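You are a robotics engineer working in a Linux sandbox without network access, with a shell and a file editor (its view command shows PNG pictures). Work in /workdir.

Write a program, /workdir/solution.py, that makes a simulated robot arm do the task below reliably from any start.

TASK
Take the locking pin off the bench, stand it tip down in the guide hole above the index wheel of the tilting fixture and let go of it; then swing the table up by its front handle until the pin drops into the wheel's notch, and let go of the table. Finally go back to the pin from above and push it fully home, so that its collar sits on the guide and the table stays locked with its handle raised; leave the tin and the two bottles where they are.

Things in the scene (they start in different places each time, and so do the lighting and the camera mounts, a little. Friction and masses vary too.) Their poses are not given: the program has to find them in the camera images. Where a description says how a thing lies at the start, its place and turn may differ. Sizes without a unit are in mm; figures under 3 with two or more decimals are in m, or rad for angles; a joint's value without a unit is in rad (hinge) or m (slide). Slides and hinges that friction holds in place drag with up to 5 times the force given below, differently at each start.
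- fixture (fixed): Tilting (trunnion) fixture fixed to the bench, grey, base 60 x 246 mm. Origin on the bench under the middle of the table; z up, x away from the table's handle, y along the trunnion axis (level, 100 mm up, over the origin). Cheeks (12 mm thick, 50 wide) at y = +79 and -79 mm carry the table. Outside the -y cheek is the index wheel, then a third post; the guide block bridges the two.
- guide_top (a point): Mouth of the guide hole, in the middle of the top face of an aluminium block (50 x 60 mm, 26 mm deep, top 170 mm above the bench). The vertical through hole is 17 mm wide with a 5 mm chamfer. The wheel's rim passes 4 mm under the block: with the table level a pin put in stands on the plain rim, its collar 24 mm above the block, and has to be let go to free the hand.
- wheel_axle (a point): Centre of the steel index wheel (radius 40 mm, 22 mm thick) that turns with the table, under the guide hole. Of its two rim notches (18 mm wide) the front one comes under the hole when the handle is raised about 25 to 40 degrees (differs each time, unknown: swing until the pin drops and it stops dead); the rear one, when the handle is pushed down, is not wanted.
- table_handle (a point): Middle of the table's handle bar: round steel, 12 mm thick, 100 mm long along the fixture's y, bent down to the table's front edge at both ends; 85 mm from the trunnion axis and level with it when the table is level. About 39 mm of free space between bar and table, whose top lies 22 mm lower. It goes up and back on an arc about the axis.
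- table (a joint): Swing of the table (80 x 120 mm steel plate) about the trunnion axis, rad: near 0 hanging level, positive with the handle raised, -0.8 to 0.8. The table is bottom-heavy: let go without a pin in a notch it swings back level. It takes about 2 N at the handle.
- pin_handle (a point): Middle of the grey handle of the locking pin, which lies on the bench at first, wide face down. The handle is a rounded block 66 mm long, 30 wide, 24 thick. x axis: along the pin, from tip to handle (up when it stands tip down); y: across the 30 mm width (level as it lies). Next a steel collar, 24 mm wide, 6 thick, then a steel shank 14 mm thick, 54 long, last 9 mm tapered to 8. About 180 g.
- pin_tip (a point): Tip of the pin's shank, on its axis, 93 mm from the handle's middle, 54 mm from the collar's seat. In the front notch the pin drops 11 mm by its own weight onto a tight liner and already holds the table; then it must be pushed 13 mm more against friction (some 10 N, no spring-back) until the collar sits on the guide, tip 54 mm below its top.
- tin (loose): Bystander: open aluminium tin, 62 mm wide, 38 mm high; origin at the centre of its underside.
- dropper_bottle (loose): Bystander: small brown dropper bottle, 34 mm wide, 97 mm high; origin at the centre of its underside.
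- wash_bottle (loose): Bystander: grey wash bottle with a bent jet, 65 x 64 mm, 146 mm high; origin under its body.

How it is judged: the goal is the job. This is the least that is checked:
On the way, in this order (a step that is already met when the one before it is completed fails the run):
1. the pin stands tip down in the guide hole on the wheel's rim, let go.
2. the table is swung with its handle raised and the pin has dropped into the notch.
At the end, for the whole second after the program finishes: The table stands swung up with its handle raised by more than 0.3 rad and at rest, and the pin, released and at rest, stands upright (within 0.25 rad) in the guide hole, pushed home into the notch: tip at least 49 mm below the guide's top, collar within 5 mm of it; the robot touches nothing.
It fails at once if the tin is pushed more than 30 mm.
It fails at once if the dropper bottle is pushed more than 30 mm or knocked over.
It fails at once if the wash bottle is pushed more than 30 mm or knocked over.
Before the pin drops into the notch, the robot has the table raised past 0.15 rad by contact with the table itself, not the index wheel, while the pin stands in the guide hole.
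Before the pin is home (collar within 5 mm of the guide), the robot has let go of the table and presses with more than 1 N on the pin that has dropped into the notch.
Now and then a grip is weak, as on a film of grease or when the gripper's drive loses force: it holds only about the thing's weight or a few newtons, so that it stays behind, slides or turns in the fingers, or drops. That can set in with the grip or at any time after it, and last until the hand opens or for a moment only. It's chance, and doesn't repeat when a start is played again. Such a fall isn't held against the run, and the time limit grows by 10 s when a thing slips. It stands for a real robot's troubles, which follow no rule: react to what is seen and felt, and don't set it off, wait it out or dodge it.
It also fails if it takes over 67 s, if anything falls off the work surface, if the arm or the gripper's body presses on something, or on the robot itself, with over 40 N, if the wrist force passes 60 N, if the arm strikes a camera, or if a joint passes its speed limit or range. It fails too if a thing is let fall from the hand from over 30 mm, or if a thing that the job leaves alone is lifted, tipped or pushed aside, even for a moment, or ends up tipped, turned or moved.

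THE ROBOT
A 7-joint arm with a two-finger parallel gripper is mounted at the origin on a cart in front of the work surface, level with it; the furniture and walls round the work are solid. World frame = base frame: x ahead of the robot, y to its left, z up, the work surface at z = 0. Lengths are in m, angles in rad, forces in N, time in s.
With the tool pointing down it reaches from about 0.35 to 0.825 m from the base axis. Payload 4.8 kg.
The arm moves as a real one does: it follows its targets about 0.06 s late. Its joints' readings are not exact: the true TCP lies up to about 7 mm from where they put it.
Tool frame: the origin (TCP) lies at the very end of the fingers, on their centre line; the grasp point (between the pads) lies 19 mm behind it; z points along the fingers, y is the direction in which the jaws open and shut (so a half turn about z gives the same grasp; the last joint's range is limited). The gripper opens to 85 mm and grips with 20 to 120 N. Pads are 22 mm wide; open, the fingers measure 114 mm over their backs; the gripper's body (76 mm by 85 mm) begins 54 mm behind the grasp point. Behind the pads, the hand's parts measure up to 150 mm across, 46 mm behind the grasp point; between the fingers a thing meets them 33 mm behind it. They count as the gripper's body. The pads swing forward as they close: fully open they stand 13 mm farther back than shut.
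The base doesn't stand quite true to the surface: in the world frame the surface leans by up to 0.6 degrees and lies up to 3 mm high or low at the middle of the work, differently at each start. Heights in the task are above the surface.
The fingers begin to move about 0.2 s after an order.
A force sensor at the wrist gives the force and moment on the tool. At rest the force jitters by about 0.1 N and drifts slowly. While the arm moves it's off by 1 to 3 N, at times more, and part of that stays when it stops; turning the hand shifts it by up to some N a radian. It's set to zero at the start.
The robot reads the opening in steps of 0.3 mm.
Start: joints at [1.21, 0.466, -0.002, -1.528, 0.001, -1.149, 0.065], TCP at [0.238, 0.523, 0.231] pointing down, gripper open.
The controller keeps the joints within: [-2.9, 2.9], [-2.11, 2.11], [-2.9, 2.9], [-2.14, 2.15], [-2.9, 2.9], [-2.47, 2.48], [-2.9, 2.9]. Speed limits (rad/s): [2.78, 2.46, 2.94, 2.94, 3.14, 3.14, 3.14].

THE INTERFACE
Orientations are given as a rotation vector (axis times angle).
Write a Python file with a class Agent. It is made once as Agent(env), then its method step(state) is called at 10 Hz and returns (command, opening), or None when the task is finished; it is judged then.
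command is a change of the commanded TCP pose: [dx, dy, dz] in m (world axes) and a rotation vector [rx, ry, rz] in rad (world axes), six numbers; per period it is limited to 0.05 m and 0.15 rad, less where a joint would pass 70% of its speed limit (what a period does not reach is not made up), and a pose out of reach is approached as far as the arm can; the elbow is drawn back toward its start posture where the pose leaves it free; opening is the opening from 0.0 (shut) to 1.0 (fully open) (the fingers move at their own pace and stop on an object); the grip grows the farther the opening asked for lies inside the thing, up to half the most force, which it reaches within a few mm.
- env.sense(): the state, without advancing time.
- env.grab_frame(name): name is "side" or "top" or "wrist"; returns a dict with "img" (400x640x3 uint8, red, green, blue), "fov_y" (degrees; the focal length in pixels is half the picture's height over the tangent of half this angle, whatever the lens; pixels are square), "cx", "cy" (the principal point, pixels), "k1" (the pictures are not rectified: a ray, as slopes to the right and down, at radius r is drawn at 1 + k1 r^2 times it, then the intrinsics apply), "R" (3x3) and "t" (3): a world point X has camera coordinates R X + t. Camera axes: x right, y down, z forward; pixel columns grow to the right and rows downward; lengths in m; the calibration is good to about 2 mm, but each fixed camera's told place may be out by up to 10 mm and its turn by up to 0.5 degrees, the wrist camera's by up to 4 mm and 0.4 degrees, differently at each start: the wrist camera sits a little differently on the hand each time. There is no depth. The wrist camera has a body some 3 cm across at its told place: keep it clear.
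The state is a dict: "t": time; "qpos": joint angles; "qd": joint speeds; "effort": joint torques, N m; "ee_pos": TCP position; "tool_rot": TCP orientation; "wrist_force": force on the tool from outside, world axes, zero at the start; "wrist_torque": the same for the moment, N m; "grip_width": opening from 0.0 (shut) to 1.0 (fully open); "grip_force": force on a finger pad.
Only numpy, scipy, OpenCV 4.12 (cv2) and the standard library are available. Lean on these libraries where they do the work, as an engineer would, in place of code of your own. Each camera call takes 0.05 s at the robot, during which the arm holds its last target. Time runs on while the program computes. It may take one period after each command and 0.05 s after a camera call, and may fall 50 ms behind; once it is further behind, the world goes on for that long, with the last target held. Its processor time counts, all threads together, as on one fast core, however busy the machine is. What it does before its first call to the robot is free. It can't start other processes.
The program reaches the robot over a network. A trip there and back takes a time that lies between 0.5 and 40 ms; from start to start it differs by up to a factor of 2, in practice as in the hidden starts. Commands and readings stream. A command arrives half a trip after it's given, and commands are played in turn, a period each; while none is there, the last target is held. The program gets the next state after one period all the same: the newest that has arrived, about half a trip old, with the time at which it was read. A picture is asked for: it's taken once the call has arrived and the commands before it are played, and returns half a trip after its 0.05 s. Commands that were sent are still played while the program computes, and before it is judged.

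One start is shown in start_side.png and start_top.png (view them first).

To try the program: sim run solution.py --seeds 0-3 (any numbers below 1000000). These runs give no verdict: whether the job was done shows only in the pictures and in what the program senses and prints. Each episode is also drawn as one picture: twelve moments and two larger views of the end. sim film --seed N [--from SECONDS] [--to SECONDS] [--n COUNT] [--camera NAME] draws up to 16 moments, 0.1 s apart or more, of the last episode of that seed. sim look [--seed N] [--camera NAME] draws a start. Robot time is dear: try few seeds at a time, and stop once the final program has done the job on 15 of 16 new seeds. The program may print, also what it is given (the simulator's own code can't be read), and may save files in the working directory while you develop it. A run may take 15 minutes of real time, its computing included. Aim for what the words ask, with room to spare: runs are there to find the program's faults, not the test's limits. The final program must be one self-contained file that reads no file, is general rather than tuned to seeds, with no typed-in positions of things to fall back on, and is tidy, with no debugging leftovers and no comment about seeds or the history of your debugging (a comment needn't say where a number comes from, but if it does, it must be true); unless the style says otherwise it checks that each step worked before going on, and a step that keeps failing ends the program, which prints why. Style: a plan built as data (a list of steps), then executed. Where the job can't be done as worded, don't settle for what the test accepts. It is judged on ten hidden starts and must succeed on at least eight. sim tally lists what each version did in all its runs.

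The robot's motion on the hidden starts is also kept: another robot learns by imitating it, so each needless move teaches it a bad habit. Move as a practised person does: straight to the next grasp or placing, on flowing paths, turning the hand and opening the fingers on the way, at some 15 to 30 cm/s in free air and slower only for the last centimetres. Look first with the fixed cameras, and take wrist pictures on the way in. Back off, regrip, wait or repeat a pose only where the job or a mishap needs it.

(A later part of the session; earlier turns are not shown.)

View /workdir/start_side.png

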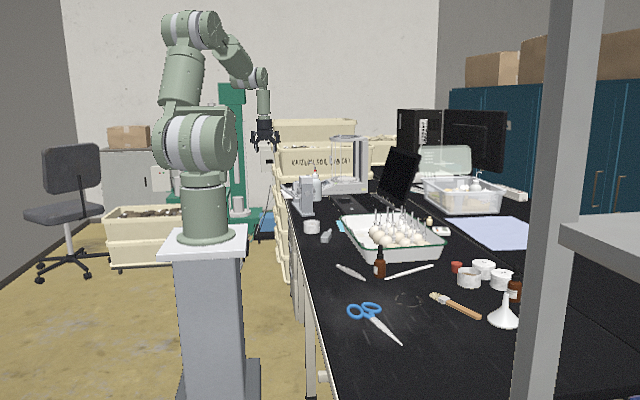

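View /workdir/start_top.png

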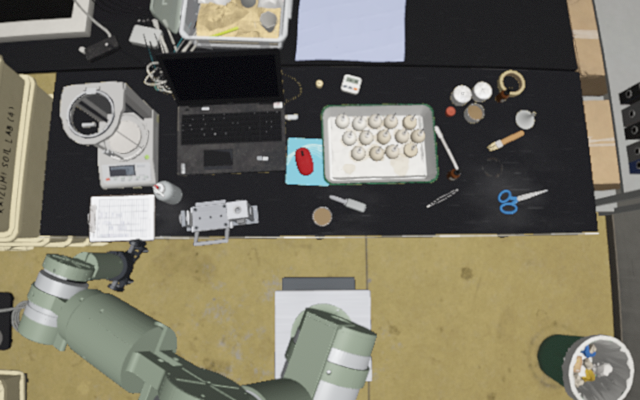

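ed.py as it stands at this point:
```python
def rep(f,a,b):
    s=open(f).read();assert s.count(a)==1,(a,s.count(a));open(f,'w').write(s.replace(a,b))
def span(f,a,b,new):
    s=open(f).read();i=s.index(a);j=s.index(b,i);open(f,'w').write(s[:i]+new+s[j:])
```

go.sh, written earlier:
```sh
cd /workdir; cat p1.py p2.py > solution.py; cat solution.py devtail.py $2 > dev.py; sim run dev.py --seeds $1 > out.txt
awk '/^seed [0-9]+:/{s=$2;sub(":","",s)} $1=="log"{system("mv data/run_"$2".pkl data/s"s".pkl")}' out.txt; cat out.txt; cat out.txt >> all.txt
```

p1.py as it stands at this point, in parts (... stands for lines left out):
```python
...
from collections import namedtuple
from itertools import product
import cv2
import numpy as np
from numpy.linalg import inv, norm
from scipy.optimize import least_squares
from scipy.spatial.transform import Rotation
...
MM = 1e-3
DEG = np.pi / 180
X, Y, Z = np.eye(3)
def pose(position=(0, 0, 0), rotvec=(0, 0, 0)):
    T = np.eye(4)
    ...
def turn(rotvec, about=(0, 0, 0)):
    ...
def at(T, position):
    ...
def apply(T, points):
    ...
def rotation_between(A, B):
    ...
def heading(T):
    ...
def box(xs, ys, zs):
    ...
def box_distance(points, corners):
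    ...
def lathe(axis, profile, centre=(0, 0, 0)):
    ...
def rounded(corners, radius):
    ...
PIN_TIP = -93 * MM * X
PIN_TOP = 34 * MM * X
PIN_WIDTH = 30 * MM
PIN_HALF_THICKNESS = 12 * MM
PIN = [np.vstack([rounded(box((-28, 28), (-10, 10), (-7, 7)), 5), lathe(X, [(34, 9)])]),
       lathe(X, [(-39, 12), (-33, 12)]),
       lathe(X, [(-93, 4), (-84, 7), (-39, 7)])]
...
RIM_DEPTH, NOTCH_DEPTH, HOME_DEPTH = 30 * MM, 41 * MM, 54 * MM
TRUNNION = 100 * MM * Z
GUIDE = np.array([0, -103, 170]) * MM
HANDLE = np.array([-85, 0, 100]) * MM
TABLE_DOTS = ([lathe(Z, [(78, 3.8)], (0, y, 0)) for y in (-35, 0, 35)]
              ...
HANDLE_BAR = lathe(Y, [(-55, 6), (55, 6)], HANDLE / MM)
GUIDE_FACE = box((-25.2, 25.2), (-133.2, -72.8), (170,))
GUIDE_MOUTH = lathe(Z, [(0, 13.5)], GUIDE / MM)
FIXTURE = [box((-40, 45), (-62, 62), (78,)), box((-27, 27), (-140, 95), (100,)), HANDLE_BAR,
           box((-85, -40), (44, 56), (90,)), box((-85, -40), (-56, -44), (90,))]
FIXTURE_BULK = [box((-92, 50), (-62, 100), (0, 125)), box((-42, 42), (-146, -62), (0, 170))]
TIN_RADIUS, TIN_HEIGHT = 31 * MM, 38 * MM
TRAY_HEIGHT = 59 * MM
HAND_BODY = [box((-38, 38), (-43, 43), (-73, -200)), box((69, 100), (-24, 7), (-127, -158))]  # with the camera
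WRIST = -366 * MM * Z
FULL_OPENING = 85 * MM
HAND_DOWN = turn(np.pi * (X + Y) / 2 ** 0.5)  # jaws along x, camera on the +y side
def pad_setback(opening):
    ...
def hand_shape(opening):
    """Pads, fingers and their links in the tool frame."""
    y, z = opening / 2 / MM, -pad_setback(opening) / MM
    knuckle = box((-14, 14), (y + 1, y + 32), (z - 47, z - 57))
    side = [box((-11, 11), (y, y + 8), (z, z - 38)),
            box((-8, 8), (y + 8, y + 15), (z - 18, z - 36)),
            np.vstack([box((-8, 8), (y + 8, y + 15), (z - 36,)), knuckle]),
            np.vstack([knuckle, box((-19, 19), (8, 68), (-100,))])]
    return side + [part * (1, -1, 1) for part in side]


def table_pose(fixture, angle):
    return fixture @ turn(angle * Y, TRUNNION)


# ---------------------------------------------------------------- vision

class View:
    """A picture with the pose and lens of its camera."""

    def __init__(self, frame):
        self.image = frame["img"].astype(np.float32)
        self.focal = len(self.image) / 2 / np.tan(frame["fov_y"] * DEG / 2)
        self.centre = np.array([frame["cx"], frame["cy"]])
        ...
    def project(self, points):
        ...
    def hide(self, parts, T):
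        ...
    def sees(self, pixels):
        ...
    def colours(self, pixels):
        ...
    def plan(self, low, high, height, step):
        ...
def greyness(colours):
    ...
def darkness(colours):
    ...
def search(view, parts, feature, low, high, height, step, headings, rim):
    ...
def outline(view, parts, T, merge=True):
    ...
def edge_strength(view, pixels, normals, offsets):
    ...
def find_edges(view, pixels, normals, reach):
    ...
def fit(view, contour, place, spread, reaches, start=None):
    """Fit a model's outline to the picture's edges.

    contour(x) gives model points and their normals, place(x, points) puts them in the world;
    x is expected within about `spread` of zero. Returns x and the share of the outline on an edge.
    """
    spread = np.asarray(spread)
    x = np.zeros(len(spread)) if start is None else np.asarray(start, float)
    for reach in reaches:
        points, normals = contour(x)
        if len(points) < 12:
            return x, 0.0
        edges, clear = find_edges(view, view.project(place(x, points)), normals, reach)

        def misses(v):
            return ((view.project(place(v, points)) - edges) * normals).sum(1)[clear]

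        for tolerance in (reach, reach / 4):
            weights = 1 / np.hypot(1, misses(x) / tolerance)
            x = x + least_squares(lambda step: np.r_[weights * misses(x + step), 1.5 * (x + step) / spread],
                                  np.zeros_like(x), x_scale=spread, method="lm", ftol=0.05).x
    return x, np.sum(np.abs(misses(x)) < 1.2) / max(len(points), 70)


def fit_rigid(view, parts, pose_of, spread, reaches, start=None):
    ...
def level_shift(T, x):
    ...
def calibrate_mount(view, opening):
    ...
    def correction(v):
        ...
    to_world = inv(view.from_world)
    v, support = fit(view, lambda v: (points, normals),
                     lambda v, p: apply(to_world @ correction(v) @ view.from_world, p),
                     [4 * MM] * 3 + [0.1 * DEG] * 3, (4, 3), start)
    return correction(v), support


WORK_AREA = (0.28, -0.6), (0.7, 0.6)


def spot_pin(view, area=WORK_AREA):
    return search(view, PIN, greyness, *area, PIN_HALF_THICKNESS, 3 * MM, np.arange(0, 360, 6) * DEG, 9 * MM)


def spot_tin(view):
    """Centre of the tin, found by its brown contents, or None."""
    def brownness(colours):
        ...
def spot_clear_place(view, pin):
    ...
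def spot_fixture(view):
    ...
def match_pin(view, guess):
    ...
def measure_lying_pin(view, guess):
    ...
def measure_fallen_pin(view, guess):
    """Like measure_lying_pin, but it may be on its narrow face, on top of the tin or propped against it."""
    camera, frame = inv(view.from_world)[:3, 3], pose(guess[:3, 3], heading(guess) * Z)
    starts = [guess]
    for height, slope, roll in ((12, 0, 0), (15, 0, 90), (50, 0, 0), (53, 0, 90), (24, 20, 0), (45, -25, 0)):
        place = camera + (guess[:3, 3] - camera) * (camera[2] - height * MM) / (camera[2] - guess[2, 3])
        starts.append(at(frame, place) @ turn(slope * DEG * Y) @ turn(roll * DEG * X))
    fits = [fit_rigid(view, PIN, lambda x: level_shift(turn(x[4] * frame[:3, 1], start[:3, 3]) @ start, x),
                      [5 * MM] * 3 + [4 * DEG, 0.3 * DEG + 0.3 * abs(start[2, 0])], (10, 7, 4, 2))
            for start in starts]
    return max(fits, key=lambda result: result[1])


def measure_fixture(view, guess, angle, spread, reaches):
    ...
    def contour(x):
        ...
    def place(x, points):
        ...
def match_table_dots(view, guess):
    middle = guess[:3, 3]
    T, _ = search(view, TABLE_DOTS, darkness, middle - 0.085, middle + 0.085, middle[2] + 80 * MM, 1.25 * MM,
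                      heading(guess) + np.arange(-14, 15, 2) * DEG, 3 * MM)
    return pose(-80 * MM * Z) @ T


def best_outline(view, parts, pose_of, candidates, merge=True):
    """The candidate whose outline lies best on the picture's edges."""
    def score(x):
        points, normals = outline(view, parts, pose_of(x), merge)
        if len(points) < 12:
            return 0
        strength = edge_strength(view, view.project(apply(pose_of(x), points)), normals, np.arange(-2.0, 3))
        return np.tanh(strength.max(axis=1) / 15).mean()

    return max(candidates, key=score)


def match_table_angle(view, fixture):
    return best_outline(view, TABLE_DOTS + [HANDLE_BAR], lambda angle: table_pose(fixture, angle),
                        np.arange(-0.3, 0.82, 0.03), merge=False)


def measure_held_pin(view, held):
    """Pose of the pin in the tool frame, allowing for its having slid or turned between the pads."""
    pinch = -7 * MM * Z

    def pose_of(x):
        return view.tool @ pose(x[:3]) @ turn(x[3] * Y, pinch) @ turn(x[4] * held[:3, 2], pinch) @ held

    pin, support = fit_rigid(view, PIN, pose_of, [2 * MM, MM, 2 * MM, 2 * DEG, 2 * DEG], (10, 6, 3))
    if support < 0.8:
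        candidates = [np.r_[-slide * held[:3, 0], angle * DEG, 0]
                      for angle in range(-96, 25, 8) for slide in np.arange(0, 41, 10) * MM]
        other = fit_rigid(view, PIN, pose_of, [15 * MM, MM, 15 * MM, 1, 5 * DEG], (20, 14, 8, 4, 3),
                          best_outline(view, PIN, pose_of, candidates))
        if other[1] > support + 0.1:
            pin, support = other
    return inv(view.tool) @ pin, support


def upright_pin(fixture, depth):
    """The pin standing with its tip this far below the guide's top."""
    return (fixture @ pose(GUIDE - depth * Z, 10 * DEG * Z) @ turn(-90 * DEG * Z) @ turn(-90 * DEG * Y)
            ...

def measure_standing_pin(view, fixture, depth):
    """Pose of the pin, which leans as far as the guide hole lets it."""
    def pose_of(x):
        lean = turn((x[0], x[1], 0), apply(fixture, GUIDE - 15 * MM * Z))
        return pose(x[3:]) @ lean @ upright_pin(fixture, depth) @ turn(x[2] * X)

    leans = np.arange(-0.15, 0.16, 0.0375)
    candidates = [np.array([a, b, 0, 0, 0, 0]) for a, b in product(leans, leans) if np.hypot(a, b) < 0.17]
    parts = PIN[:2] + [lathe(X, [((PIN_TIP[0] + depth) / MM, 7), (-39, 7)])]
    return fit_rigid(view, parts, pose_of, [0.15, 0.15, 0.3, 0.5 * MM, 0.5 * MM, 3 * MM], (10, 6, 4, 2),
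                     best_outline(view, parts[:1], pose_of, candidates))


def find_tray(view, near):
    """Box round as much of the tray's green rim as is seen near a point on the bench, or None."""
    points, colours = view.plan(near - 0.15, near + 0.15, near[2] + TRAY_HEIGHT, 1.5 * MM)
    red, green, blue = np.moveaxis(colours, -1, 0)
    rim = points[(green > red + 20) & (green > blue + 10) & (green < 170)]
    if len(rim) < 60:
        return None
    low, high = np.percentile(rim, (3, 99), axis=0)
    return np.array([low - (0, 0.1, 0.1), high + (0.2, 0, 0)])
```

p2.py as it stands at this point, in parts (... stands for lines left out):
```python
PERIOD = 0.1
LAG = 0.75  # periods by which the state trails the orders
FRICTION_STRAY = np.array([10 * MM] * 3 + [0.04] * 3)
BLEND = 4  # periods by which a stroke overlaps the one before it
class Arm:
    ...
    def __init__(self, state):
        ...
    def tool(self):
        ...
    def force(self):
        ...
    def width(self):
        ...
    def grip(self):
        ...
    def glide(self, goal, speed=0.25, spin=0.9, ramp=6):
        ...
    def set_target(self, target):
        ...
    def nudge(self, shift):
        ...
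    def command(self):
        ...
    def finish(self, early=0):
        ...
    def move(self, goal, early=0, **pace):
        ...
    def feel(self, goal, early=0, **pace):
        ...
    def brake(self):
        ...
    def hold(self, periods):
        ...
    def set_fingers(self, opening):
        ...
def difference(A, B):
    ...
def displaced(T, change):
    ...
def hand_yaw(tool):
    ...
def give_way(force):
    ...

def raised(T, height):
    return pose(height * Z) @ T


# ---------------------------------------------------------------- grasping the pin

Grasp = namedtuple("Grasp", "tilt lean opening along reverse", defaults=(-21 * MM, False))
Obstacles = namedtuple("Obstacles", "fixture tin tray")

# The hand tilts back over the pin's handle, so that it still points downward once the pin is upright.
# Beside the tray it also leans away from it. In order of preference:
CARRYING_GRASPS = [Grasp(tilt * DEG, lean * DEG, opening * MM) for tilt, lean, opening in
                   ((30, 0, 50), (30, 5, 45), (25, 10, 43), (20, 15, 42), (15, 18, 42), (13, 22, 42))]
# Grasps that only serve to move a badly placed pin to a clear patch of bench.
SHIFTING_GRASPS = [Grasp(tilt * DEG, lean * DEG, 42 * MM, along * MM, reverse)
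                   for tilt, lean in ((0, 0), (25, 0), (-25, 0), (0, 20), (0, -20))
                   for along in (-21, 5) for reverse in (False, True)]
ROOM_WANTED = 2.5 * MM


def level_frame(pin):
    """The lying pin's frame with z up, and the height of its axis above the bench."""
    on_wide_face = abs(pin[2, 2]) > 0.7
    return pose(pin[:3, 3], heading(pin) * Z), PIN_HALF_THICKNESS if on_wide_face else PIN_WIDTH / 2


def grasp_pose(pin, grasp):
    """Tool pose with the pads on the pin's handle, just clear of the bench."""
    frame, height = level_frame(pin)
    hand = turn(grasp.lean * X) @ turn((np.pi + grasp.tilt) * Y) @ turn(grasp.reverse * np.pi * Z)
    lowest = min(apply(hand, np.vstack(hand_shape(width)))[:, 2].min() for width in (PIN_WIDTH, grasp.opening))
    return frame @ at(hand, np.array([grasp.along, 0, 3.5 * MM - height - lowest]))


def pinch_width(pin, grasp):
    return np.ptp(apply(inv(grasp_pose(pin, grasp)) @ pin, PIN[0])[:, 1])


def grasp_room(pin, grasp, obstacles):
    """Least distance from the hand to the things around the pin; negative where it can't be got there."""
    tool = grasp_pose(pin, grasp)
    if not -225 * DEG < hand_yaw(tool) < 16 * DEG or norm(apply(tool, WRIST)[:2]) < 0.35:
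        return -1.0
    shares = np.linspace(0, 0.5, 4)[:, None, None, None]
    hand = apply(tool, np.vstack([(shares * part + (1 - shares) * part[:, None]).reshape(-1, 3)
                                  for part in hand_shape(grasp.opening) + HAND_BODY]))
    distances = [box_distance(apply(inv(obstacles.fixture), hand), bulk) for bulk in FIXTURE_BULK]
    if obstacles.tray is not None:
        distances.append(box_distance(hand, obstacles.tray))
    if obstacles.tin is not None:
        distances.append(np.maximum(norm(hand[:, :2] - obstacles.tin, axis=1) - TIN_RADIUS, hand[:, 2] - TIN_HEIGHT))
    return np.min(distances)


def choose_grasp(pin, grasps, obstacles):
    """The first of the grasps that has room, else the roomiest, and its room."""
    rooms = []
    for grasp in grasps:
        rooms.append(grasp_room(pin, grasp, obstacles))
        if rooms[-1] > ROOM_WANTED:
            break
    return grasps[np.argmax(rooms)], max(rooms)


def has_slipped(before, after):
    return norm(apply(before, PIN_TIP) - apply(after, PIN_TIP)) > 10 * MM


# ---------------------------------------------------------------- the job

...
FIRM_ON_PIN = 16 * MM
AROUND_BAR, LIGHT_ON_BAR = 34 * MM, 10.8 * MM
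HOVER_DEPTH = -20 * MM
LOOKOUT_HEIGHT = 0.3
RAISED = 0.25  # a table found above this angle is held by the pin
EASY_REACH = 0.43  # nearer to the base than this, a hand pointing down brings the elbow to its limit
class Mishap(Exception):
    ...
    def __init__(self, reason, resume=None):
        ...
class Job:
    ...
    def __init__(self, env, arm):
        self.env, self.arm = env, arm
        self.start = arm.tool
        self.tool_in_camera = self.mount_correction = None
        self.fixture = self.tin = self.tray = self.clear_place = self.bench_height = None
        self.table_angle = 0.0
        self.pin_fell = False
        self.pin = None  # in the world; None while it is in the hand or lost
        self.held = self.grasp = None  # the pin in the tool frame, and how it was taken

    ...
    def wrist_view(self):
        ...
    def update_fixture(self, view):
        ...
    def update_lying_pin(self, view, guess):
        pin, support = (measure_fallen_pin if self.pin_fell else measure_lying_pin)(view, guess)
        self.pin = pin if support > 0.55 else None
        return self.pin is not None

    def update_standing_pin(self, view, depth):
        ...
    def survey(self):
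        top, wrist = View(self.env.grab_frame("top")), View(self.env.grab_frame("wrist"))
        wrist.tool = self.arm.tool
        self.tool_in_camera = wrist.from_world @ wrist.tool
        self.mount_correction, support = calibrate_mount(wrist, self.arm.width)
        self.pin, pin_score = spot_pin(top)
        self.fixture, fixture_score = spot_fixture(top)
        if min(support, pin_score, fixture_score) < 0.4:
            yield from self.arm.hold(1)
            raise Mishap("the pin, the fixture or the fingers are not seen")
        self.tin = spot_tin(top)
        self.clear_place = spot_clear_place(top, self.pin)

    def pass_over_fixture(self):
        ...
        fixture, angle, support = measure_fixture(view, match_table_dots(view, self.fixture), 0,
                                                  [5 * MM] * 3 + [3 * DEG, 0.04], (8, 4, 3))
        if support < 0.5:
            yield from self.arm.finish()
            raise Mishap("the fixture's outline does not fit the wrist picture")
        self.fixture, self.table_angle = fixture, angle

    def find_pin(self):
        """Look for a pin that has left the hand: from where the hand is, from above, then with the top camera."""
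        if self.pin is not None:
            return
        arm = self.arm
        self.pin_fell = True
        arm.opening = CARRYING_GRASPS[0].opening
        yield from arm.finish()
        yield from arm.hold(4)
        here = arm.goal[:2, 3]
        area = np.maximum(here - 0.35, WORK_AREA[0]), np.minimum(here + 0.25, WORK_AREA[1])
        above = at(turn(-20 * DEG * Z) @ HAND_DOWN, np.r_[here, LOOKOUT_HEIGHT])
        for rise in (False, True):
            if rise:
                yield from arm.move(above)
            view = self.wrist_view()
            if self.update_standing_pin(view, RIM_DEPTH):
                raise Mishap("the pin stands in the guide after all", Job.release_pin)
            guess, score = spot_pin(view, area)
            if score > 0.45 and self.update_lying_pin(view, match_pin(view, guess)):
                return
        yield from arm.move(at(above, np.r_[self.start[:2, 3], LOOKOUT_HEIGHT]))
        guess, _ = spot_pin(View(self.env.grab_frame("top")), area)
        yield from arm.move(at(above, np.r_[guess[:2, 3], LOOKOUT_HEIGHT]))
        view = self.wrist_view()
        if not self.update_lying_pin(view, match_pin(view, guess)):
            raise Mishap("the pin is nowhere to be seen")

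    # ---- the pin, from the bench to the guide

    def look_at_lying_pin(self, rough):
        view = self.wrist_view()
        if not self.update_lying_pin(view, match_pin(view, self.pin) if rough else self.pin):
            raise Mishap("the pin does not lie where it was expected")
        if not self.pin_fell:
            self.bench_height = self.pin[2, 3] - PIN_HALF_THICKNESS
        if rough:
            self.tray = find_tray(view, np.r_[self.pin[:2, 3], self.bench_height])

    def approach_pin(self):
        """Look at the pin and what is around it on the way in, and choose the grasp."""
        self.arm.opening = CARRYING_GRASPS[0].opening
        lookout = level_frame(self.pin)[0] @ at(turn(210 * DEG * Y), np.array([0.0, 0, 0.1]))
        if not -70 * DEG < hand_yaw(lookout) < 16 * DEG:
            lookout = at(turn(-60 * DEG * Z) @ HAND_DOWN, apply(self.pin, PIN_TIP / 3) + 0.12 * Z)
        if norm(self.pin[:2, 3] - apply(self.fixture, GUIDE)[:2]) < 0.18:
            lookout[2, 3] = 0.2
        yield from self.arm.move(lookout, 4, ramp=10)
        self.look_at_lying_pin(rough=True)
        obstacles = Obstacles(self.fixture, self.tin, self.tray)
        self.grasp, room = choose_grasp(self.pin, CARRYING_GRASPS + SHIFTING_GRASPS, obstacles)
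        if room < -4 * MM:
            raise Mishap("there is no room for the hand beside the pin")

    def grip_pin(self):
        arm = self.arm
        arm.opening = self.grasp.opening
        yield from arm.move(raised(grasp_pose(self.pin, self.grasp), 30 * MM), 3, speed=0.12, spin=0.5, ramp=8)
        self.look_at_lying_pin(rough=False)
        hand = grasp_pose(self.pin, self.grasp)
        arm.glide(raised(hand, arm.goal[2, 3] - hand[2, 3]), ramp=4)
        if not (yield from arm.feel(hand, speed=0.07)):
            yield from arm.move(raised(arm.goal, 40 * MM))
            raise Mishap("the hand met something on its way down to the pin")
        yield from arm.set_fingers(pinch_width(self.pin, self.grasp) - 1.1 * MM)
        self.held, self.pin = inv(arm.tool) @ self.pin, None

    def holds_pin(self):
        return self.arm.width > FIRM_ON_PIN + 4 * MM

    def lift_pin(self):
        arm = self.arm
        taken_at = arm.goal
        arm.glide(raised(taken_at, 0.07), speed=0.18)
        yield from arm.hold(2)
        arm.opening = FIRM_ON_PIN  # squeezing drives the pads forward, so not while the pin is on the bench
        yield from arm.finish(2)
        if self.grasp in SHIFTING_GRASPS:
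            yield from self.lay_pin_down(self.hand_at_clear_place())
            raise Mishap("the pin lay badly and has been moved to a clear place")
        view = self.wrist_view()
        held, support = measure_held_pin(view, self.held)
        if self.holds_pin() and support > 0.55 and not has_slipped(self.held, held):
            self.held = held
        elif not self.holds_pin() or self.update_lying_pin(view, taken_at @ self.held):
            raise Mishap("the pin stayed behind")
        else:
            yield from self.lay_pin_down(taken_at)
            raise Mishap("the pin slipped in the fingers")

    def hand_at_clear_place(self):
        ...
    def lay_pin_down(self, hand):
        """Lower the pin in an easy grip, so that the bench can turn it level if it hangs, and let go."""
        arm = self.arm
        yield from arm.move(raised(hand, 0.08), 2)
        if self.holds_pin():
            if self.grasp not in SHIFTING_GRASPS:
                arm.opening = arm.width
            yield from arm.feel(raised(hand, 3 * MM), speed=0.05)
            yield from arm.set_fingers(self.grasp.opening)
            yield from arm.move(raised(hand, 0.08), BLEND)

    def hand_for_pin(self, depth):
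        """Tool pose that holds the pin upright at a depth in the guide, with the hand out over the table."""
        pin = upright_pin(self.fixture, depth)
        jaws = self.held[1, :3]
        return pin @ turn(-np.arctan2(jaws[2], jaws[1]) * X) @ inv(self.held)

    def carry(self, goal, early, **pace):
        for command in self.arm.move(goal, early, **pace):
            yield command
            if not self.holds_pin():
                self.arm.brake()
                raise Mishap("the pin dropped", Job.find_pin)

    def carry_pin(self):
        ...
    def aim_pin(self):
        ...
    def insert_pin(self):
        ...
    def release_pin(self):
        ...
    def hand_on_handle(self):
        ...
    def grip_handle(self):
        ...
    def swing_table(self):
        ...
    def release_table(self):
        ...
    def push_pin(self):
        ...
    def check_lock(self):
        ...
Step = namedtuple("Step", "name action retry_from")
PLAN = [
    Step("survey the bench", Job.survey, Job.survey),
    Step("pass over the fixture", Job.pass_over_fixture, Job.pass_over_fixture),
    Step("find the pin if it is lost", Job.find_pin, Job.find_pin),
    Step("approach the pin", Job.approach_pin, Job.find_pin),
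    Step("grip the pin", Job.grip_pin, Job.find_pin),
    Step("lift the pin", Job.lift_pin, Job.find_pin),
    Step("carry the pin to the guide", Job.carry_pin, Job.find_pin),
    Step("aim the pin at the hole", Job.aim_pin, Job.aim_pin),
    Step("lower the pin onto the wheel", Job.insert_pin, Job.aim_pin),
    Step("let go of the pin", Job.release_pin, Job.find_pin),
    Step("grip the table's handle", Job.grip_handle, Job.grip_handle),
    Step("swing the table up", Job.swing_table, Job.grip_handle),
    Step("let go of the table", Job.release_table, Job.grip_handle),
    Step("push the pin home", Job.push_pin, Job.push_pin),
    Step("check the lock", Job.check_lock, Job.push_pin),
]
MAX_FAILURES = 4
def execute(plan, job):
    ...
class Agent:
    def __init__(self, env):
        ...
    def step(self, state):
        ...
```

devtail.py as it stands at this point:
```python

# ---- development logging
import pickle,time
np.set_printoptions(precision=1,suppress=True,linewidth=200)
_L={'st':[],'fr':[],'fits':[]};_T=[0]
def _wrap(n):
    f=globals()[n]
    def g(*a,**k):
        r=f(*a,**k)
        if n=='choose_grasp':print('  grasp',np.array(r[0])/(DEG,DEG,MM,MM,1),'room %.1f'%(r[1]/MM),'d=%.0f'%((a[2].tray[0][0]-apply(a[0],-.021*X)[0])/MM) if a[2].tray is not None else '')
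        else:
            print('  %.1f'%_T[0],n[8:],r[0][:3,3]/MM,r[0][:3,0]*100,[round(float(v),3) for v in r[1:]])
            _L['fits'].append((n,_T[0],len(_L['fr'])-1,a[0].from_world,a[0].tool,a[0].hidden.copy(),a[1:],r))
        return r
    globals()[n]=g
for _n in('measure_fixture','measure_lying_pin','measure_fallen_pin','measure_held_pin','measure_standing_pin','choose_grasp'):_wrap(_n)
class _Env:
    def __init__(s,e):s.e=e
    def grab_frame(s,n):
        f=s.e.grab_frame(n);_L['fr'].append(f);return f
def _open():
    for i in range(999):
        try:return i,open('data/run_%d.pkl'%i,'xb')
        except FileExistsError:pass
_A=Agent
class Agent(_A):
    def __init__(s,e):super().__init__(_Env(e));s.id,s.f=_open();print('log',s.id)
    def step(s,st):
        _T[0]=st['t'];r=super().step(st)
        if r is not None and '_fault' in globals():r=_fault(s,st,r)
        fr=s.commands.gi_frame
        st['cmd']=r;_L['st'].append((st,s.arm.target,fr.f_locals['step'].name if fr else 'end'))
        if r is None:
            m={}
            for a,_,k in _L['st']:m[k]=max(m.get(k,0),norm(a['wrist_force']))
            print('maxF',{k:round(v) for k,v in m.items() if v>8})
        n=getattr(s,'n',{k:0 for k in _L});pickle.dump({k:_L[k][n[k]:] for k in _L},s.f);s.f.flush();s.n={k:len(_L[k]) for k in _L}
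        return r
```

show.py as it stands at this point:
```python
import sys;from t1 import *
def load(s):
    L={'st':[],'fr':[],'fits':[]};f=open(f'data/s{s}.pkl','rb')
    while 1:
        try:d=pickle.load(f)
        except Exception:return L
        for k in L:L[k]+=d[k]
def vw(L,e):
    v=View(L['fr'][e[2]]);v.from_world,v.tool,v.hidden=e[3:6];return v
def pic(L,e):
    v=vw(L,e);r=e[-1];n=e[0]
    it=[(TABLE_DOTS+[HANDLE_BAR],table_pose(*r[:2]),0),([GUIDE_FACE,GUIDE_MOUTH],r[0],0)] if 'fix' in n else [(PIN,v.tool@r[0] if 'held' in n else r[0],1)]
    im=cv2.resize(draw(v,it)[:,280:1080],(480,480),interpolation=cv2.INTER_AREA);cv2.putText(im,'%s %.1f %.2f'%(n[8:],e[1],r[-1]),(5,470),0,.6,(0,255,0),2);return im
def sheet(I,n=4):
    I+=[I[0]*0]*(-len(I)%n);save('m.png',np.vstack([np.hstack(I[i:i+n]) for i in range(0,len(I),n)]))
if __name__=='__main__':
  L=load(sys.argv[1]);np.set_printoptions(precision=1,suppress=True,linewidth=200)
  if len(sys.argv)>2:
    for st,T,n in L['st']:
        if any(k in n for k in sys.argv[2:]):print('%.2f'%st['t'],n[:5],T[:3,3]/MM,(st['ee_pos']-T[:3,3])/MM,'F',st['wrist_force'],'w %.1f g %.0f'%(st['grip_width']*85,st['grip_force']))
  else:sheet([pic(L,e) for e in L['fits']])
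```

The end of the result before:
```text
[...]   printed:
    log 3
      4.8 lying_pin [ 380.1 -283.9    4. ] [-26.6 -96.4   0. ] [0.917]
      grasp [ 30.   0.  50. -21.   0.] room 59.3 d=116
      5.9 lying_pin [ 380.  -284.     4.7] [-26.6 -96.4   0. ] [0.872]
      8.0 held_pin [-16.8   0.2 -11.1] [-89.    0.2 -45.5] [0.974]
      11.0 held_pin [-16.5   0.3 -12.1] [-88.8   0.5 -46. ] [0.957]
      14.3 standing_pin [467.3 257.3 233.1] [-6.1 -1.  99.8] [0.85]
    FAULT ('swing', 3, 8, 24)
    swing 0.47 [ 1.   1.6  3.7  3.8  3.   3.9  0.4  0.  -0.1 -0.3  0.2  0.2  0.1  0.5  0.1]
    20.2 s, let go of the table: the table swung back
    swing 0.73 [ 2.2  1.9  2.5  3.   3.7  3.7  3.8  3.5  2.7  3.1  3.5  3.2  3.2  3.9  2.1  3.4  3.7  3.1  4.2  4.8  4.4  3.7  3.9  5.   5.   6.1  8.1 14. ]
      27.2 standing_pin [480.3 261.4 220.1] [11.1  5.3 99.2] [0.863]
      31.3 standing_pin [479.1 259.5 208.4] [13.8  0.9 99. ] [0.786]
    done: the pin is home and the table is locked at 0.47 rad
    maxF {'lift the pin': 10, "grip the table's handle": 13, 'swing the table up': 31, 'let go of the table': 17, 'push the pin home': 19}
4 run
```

```bash
cd /workdir; python3 - <<'E'
from show import *
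I=[]
for s,ix in((0,[0]),(15,[0,1,2]),(23,[0,2])):
    L=load(s);F=[e for e in L['fits'] if 'stand' in e[0]];I+=[pic(L,F[i]) for i in ix]
I.append(pic(L,[e for e in L['fits'] if 'held' in e[0]][1]))
L=load(20);F=L['fits'];I+=[pic(L,F[i]) for i in (4,8,9)]
L=load(22);F=L['fits'];I+=[pic(L,F[i]) for i in (6,7)]
sheet(I)
E
python3 show.py 22 lift | sed -n 8,24p
mkdir -p keep; cp data/s{13,15,20,21,22,23}.pkl keep/
cat > f.py <<'E'
def _touch(self):
    arm=self.arm;hand=grasp_pose(self.pin,self.grasp);arm.opening=self.grasp.opening
    yield from arm.move(raised(hand,.03),3,speed=.12,spin=.5,ramp=8)
    self.look_at_lying_pin(False);hand=grasp_pose(self.pin,self.grasp)
    yield from arm.move(hand,speed=.07);yield from arm.hold(5);f=arm.force
    while (arm.force-f)[2]<2.5:
        arm.nudge(-.25*MM*Z);yield arm.command()
    print('TOUCH model height of lowest corner %.1f'%((apply(arm.tool,np.vstack(hand_shape(arm.width)))[:,2].min()-self.bench_height)/MM),arm.force-f)
    yield from arm.move(raised(hand,.01),ramp=1)
PLAN[4:]=[Step('touch',_touch,_touch)]
E
bash go.sh 1,3,14,23 f.py | grep 'seed.*(\|TOUCH\|grasp\|lying'
```

View /workdir/m.png

```text
20.72 lift  [432.3  68.1   1.7] [3.  1.9 1.2] F [-1.9  4.9 16.6] w 29.8 g 14
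20.82 lift  [432.3  68.1   5.7] [ 3.3  0.8 -2.7] F [ 0.7  6.7 18.2] w 29.6 g 24
20.92 lift  [432.3  68.1  14.4] [  2.3   0.1 -11.1] F [ 2.4  1.4 -0.6] w 29.3 g 20
21.02 lift  [432.3  68.1  27.9] [  1.1  -0.6 -20.6] F [ 0.7  0.9 -3. ] w 29.3 g 20
21.12 lift  [432.3  68.1  43.5] [  3.4  -0.9 -25.9] F [ 2.5  0.8 -2.8] w 29.3 g 12
21.22 lift  [432.3  68.1  57. ] [  3.   -0.2 -25.8] F [ 1.9  1.2 -1.1] w 18.9 g 0
21.32 lift  [432.3  68.1  65.8] [  3.5   0.8 -18.6] F [ 1.1  1.7 -1.1] w 16.1 g 0
21.42 lift  [432.2  66.7  69.8] [ 4.8  3.  -8.8] F [ 0.8  2.  -0.2] w 16.1 g 0
21.52 lift  [431.9  61.2  71. ] [ 5.6  7.2 -0.7] F [1.2 0.9 0.2] w 16.1 g 0
21.62 lift  [431.4  48.9  71.5] [ 4.  17.4  1.3] F [1.6 1.7 0.8] w 16.1 g 0
21.72 lift  [430.5  30.1  72.4] [ 0.  29.1 -2.1] F [0.5 2.6 0.1] w 16.1 g 0
21.82 lift  [429.4   7.   73.3] [ 0.7 36.2 -4.1] F [ 1.5  1.1 -0.6] w 16.1 g 0
21.92 lift  [428.3 -17.5  74.4] [ 2.1 38.7 -3. ] F [2.6 1.2 0.2] w 16.1 g 0
22.02 lift  [427.1 -41.9  75.4] [ 2.9 39.9 -1.4] F [0.8 1.3 0.2] w 16.1 g 0
22.12 lift  [426.  -66.4  76.5] [ 3.3 41.1 -0.7] F [ 1.1  1.6 -0.1] w 16.1 g 0
22.22 lift  [424.8 -90.8  77.5] [ 3.4 41.8 -0.8] F [ 1.   0.9 -0.6] w 16.1 g 0
22.32 lift  [ 423.7 -115.2   78.6] [ 3.1 41.8 -1.4] F [-0.1  1.1  1. ] w 16.1 g 0
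seed 1: ran (10.67 s, 0.3 s of it while the program computed)
      4.6 lying_pin [ 412.8 -236.6    5.1] [-52.4 -85.2   0. ] [0.799]
      grasp [ 30.   0.  50. -21.   0.] room 35.7 d=77
      5.7 lying_pin [ 412.6 -235.9    7. ] [-52.5 -85.1   0. ] [0.962]
    TOUCH model height of lowest corner 1.6 [-0.8 -0.2  5. ]
seed 3: ran (10.47 s, 0.3 s of it while the program computed)
      4.5 lying_pin [ 399.3 -171.     3.9] [-31.  -95.1   0. ] [0.914]
      grasp [ 30.   0.  50. -21.   0.] room 38.0 d=91
      5.6 lying_pin [ 399.5 -171.1    4.2] [-31.  -95.1   0. ] [0.953]
    TOUCH model height of lowest corner 1.1 [-0.6  0.3  3.7]
seed 14: ran (10.25 s, 0.29 s of it while the program computed)
      4.7 lying_pin [ 453.2 -247.1    6.7] [-26.6 -96.4   0. ] [0.924]
      grasp [ 25.  10.  43. -21.   0.] room 3.2 d=39
      5.7 lying_pin [ 453.4 -247.2    8.7] [-26.7 -96.4   0. ] [0.923]
    TOUCH model height of lowest corner -0.1 [-1.4  1.1  2.5]
seed 23: ran (10.35 s, 0.29 s of it while the program computed)
      4.5 lying_pin [ 457.3 -192.3   11.4] [   1.5 -100.     0. ] [0.951]
      grasp [ 20.  15.  42. -21.   0.] room 4.6 d=41
      5.5 lying_pin [ 457.2 -192.4   12.7] [   1.4 -100.     0. ] [0.946]
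    TOUCH model height of lowest corner -1.8 [ 3.3 -5.  19. ]
```

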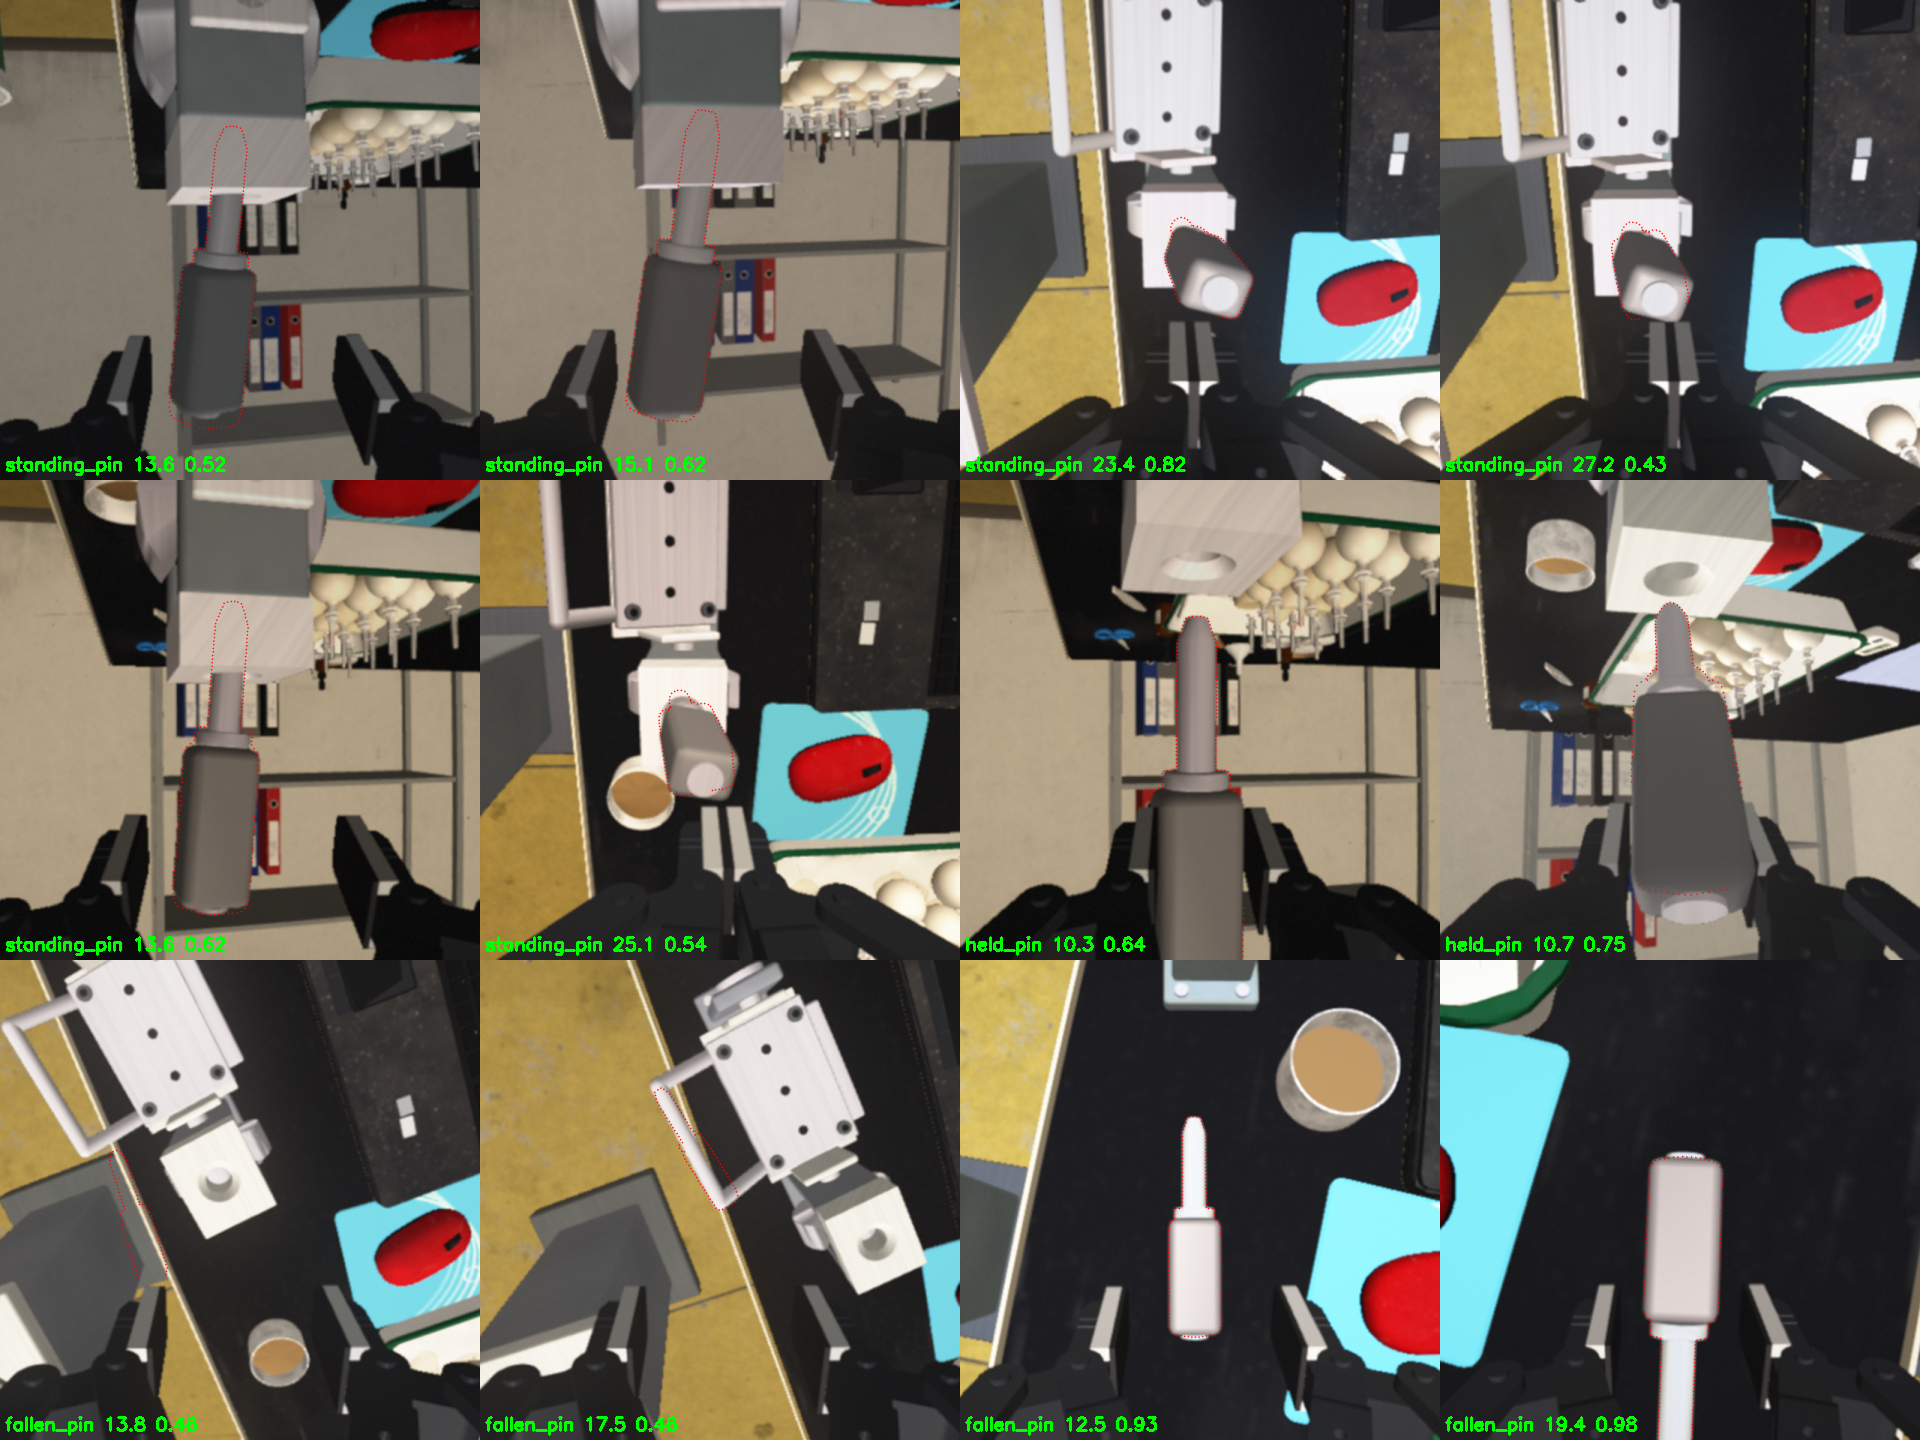

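```bash
cd /workdir; cp keep/s23.pkl data/; python3 - <<'E'
from ed import *
rep('p1.py',"            box((-8, 8), (y + 8, y + 15), (z - 18, z - 36)),\n","            np.vstack([box((-8, 8), (y + 8,), (z - 14,)), box((-8, 8), (y + 14.5,), (z - 24, z - 36))]),\n")
span('p1.py',"def best_outline","def match_table_angle",'''def rank_outlines(view, parts, pose_of, candidates, merge=True):
    """The candidates in the order of how well their outlines lie on the picture's edges."""
    def score(x):
        points, normals = outline(view, parts, pose_of(x), merge)
        if len(points) < 12:
            return 0
        strength = edge_strength(view, view.project(apply(pose_of(x), points)), normals, np.arange(-2.0, 3))
        return np.tanh(strength.max(axis=1) / 15).sum() / max(len(points), FEWEST_POINTS)

    return sorted(candidates, key=score, reverse=True)


def first_good(fits):
    """The first fit that is clearly right, else the best of them."""
    tried = []
    for result in fits:
        tried.append(result)
        if result[1] > 0.78:
            break
    return max(tried, key=lambda result: result[1])


''')
rep('p1.py',"max(len(points), 70)","max(len(points), FEWEST_POINTS)")
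rep('p1.py',"class View:","FEWEST_POINTS = 70  # an outline with fewer visible points counts for less\nWORK_AREA = (0.28, -0.6), (0.7, 0.6)  # the strip of bench that is searched\n\n\nclass View:")
rep('p1.py',"WORK_AREA = (0.28, -0.6), (0.7, 0.6)\n\n\n","")
span('p1.py',"    return best_outline(view, TABLE_DOTS","def measure_held",'''    return rank_outlines(view, TABLE_DOTS + [HANDLE_BAR], lambda angle: table_pose(fixture, angle),
                         np.arange(-0.3, 0.82, 0.03), merge=False)[0]


''')
span('p1.py',"    pin, support = fit_rigid(view, PIN, pose_of, [2 * MM","    return inv(view.tool) @ pin",'''    pin, support = fit_rigid(view, PIN, pose_of, [2 * MM, MM, 2 * MM, 2 * DEG, 2 * DEG], (10, 6, 3))
    if support < 0.75:
        starts = rank_outlines(view, PIN, pose_of, [np.r_[-slide * MM * held[:3, 0], angle * DEG, 0]
                                                    for angle in range(-96, 25, 8) for slide in range(0, 41, 10)])
        other = first_good(fit_rigid(view, PIN, pose_of, [15 * MM, MM, 15 * MM, 1, 5 * DEG], (20, 14, 8, 4, 3), start)
                           for start in starts[:3])
        if other[1] > support + 0.1:
            pin, support = other
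''')
span('p1.py',"    leans = np.arange(-0.15","def find_tray",'''    parts = PIN[:2] + [lathe(X, [((PIN_TIP[0] + depth) / MM, 7), (-39, 7)])]
    steps = np.arange(-0.2, 0.21, 0.04)
    leans = rank_outlines(view, parts[:1], pose_of,
                          [np.array([a, b, 0, 0, 0, 0]) for a, b in product(steps, steps) if np.hypot(a, b) < 0.21])
    starts = rank_outlines(view, parts[:1], pose_of, [lean + (0, 0, spin * DEG, 0, 0, 0)
                                                      for lean in leans[:4] for spin in range(-60, 61, 20)])
    return first_good(fit_rigid(view, parts, pose_of, [0.15, 0.15, 0.5, 0.7 * MM, 0.7 * MM, 3 * MM], (8, 5, 3, 2), start)
                      for start in starts[:5])


''')
rep('p1.py',"    return max(fits, key=lambda result: result[1])\n","    return max(fits, key=lambda result: result[1] - 0.3 * abs(result[0][2, 0]))  # level is likelier\n")
span('p2.py',"CARRYING_GRASPS = ","ROOM_WANTED",'''CARRYING_GRASPS = [Grasp(tilt * DEG, lean * DEG, play * MM) for tilt, lean, play in
                   ((30, 0, 20), (30, 5, 14), (25, 9, 11), (20, 12, 10), (15, 14, 9))]
# Grasps that only serve to move a badly placed pin to a clear patch of bench.
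SHIFTING_GRASPS = [Grasp(tilt * DEG, lean * DEG, 10 * MM, along * MM, reverse)
                   for along in (-21, 0, 15) for reverse in (False, True)
                   for tilt, lean in ((0, 0), (20, 0), (-20, 0), (0, 7), (0, -7), (0, 14), (0, -14))]
''')
rep('p2.py','Grasp = namedtuple("Grasp", "tilt lean opening along reverse"','# tilt: toward the handle\'s end; lean: sideways; play: opening beyond the handle\'s width;\n# along: place on the pin\'s axis; reverse: camera on the handle\'s side instead of the tip\'s.\nGrasp = namedtuple("Grasp", "tilt lean play along reverse"')
span('p2.py',"def grasp_pose","def grasp_room",'''def pinch_width(pin, lean):
    """Width of the lying pin's handle between jaws that lean by this much."""
    return np.ptp(apply(inv(level_frame(pin)[0] @ turn(lean * X)) @ pin, PIN[0])[:, 1])


def grasp_opening(pin, grasp):
    return pinch_width(pin, grasp.lean) + grasp.play


def grasp_pose(pin, grasp):
    """Tool pose with the pads on the pin's handle, just clear of the bench."""
    frame, height = level_frame(pin)
    hand = turn(grasp.lean * X) @ turn((np.pi + grasp.tilt) * Y) @ turn(grasp.reverse * np.pi * Z)
    lowest = min(apply(hand, np.vstack(hand_shape(width)))[:, 2].min()
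                 for width in (PIN_WIDTH, grasp_opening(pin, grasp)))
    clearance = np.interp(abs(grasp.lean), (0, 14 * DEG), (4.2 * MM, 2.7 * MM))  # leaning, one pad is higher
    return frame @ at(hand, np.array([grasp.along, 0, clearance - height - lowest]))


''')
rep('p2.py',"hand_shape(grasp.opening) + HAND_BODY","hand_shape(grasp_opening(pin, grasp)) + HAND_BODY")
rep('p2.py',"-225 * DEG < hand_yaw(tool) < 16 * DEG","MOST_YAW - np.pi < hand_yaw(tool) <= MOST_YAW")
rep('p2.py',"ROOM_WANTED = 2.5 * MM","ROOM_WANTED, ROOM_NEEDED = 2.5 * MM, -3 * MM  # hand_shape() and the tray's box are on the large side\nMOST_YAW = 18 * DEG  # over the pin, the last joint turns the hand no farther")
span('p2.py',"def choose_grasp","def has_slipped",'''def choose_grasp(pin, obstacles):
    """The first grasp with room to spare, else the roomiest that will do, else None."""
    for grasps in (CARRYING_GRASPS, SHIFTING_GRASPS):
        rooms = [min(grasp_room(pin, grasp, obstacles), ROOM_WANTED) for grasp in grasps]
        if max(rooms) > ROOM_NEEDED:
            return grasps[np.argmax(rooms)]
    return None


''')
span('devtail.py',"        if n=='choose_grasp'","        else:","        if n=='choose_grasp':print('  grasp',r and (np.array(r)/(DEG,DEG,MM,MM,1),'room %.1f'%(grasp_room(a[0],r,a[1])/MM)),'d=%.0f'%((a[1].tray[0][0]-apply(a[0],-.021*X)[0])/MM) if a[1].tray is not None else '')\n")
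rep('p2.py',"self.pin = pin if support > 0.55 else None","self.pin = pin if support > (0.68 if self.pin_fell else 0.55) else None")
span('p2.py',"    def find_pin","    def holds_pin",'''    def find_pin(self):
        """Look for a pin that has left the hand: from where the hand is, from above, then with the top camera."""
        if self.pin is not None:
            return
        arm = self.arm
        self.pin_fell = True
        arm.opening = AROUND_PIN
        yield from arm.finish()
        yield from arm.hold(4)
        here = arm.goal[:2, 3]
        area = np.maximum(here - 0.4, WORK_AREA[0]), np.minimum(here + 0.25, WORK_AREA[1])
        above = at(turn(-20 * DEG * Z) @ HAND_DOWN, np.r_[here, LOOKOUT_HEIGHT])
        if self.sees_fallen_pin(area):
            return
        yield from arm.move(above)
        if self.sees_fallen_pin(area):
            return
        yield from arm.move(at(above, np.r_[self.start[:2, 3], LOOKOUT_HEIGHT]))
        guess, score = spot_pin(View(self.env.grab_frame("top")), area)
        yield from arm.move(at(above, np.r_[guess[:2, 3], LOOKOUT_HEIGHT]) if score > 0.6 else above)
        if not self.sees_fallen_pin(area):
            raise Mishap("the pin is nowhere to be seen")

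    def sees_fallen_pin(self, area):
        view = self.wrist_view()
        if self.update_standing_pin(view, RIM_DEPTH):
            raise Mishap("the pin stands in the guide after all", Job.release_pin)
        view.hide(FIXTURE + [GUIDE_FACE], self.fixture)
        guess, score = spot_pin(view, area)
        return score > 0.45 and self.update_lying_pin(view, match_pin(view, guess))

    # ---- the pin, from the bench to the guide

    def approach_pin(self):
        """Look at the pin and what is around it on the way in, and choose the grasp."""
        self.arm.opening = AROUND_PIN
        lookout = level_frame(self.pin)[0] @ pose(0.1 * Z, (np.pi + CARRYING_GRASPS[0].tilt) * Y)
        if not -70 * DEG < hand_yaw(lookout) <= MOST_YAW:
            yaw = MOST_YAW - (MOST_YAW - hand_yaw(lookout)) % np.pi
            lookout = at(turn(yaw * Z) @ HAND_DOWN, apply(self.pin, PIN_TIP / 3) + 0.12 * Z) @ pose(-25 * MM * X)
        if norm(self.pin[:2, 3] - apply(self.fixture, GUIDE)[:2]) < 0.18:
            lookout[2, 3] = 0.2
        yield from self.arm.move(lookout, 4, ramp=10)
        view = self.wrist_view()
        if not self.update_lying_pin(view, match_pin(view, self.pin)):
            raise Mishap("the pin does not lie where it was expected")
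        if self.bench_height is None:
            self.bench_height = self.pin[2, 3] - PIN_HALF_THICKNESS
        elif (tin := spot_tin(view)) is not None:
            self.tin = tin
        tray = find_tray(view, np.r_[self.pin[:2, 3], self.bench_height])
        self.grasp = choose_grasp(self.pin, Obstacles(self.fixture, self.tin, tray))
        if self.grasp is None:
            raise Mishap("there is no room for the hand beside the pin")

    def grip_pin(self):
        arm = self.arm
        arm.opening = grasp_opening(self.pin, self.grasp)
        yield from arm.move(raised(grasp_pose(self.pin, self.grasp), 30 * MM), 3, speed=0.12, spin=0.5, ramp=8)
        if not self.update_lying_pin(self.wrist_view(), self.pin):
            raise Mishap("the pin does not lie where it was expected")
        hand = grasp_pose(self.pin, self.grasp)
        arm.glide(raised(hand, arm.goal[2, 3] - hand[2, 3]), ramp=4)
        if not (yield from arm.feel(hand, speed=0.07)):
            yield from arm.move(raised(arm.goal, 40 * MM))
            raise Mishap("the hand met something on its way down to the pin")
        yield from arm.set_fingers(pinch_width(self.pin, self.grasp.lean / 3) - 1.1 * MM)
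        self.held = inv(arm.tool) @ self.pin @ turn(self.grasp.lean * X)  # the jaws roll it square
        self.pin = None

''')
rep('p2.py',"self.tin = self.tray = ","self.tin = ")
rep('p2.py',"        yield from arm.hold(2)\n        arm.opening = FIRM","        yield from arm.hold(1)\n        arm.opening = FIRM")
rep('p2.py',"self.update_lying_pin(view, taken_at @ self.held)","self.update_lying_pin(view, level_frame(taken_at @ self.held)[0])")
span('p2.py',"        yield from arm.move(raised(hand, 0.08), 2)","    def carry(self",'''        yield from self.carry(raised(hand, 0.07), 2)
        if self.grasp not in SHIFTING_GRASPS:
            arm.opening = arm.width
        yield from arm.feel(raised(hand, 3 * MM), speed=0.05)
        yield from arm.set_fingers(arm.width + 12 * MM)
        yield from arm.move(raised(hand, 0.08), BLEND)

    def hand_for_pin(self, depth):
        """Tool pose that holds the pin upright at a depth in the guide, with the hand out over the table."""
        return upright_pin(self.fixture, depth) @ inv(self.held)

''')
E
cat > t5.py <<'E'
from show import *
import os
for s in list(range(25)):
    L=load(s);o=[];t=time.process_time();n=0
    for e in L['fits']:
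        if 'stand' in e[0] and n<9:
            n+=1;p,su=measure_standing_pin(vw(L,e),*e[6]);o.append('%.2f>%.2f(%d)'%(e[-1][1],su,1e3*norm((apply(p,PIN_TOP)-apply(e[-1][0],PIN_TOP))[:2])))
    fx=[e for e in L['fits'] if 'fix' in e[0]];dt=(time.process_time()-t)/max(n,1)
    print(s,*o,'neg %.2f'%measure_standing_pin(vw(L,fx[0]),fx[0][-1][0],RIM_DEPTH)[1],'%.3fs'%dt)
E
sed -i "s/v.from_world,v.tool,v.hidden=e\[3:6\]/&/" show.py; OMP_NUM_THREADS=1 python3 t5.py
```

```text
0 0.52>0.80(14) 0.85>0.83(0) 0.96>0.97(0) neg 0.29 0.107s
1 neg 0.24 0.000s
2 0.62>0.81(3) 0.80>0.79(0) 0.86>0.91(0) neg 0.29 0.096s
3 neg 0.28 0.000s
4 0.74>0.73(1) 0.81>0.81(0) 0.89>0.96(0) neg 0.21 0.139s
5 0.82>0.78(0) 0.89>0.89(0) 0.82>0.90(0) neg 0.33 0.099s
6 0.62>0.86(3) 0.83>0.82(0) 0.83>0.99(0) neg 0.20 0.090s
7 0.76>0.82(2) 0.83>0.84(0) 0.76>0.93(0) neg 0.16 0.089s
8 0.85>0.85(1) 0.87>0.91(0) 0.83>0.94(0) neg 0.29 0.080s
9 0.72>0.86(1) 0.79>0.81(0) 0.85>1.00(0) neg 0.20 0.085s
10 0.76>0.82(1) 0.91>0.89(0) 0.85>0.80(0) neg 0.23 0.101s
11 0.79>0.81(0) 0.78>0.82(0) 0.94>0.97(1) neg 0.24 0.098s
12 0.82>0.82(0) 0.91>0.89(0) 0.93>0.93(0) neg 0.23 0.104s
13 0.32>0.32(0) 0.00>0.00(6) 0.03>0.06(15) neg 0.26 0.142s
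14 neg 0.21 0.000s
15 0.62>0.81(3) 0.82>0.83(0) 0.43>0.87(4) 0.48>0.73(1) 0.53>0.70(1) 0.80>0.86(0) neg 0.17 0.122s
16 0.81>0.80(0) 0.87>0.86(0) 0.97>0.97(0) neg 0.24 0.089s
17 0.86>0.82(2) 0.84>0.86(0) 0.93>0.99(0) neg 0.24 0.081s
18 0.00>0.00(6) 0.00>0.00(6) 0.00>0.00(6) neg 0.26 0.035s
19 0.68>0.74(15) 0.81>0.81(0) 0.96>0.99(0) neg 0.20 0.128s
20 0.21>0.32(2) 0.38>0.40(4) 0.13>0.30(28) 0.15>0.23(35) 0.13>0.26(36) 0.21>0.26(5) 0.22>0.31(19) 0.00>0.00(6) 0.00>0.00(6) neg 0.24 0.162s
21 0.00>0.00(6) neg 0.31 0.040s
22 0.06>0.21(8) 0.00>0.00(6) 0.00>0.00(6) 0.00>0.00(6) 0.00>0.00(6) 0.00>0.00(6) 0.00>0.00(6) 0.00>0.00(6) 0.00>0.00(6) neg 0.21 0.046s
23 0.62>0.77(4) 0.82>0.79(0) 0.54>0.89(5) neg 0.22 0.110s
24 0.85>0.85(1) 0.86>0.89(0) 0.79>0.87(0) neg 0.16 0.084s
```

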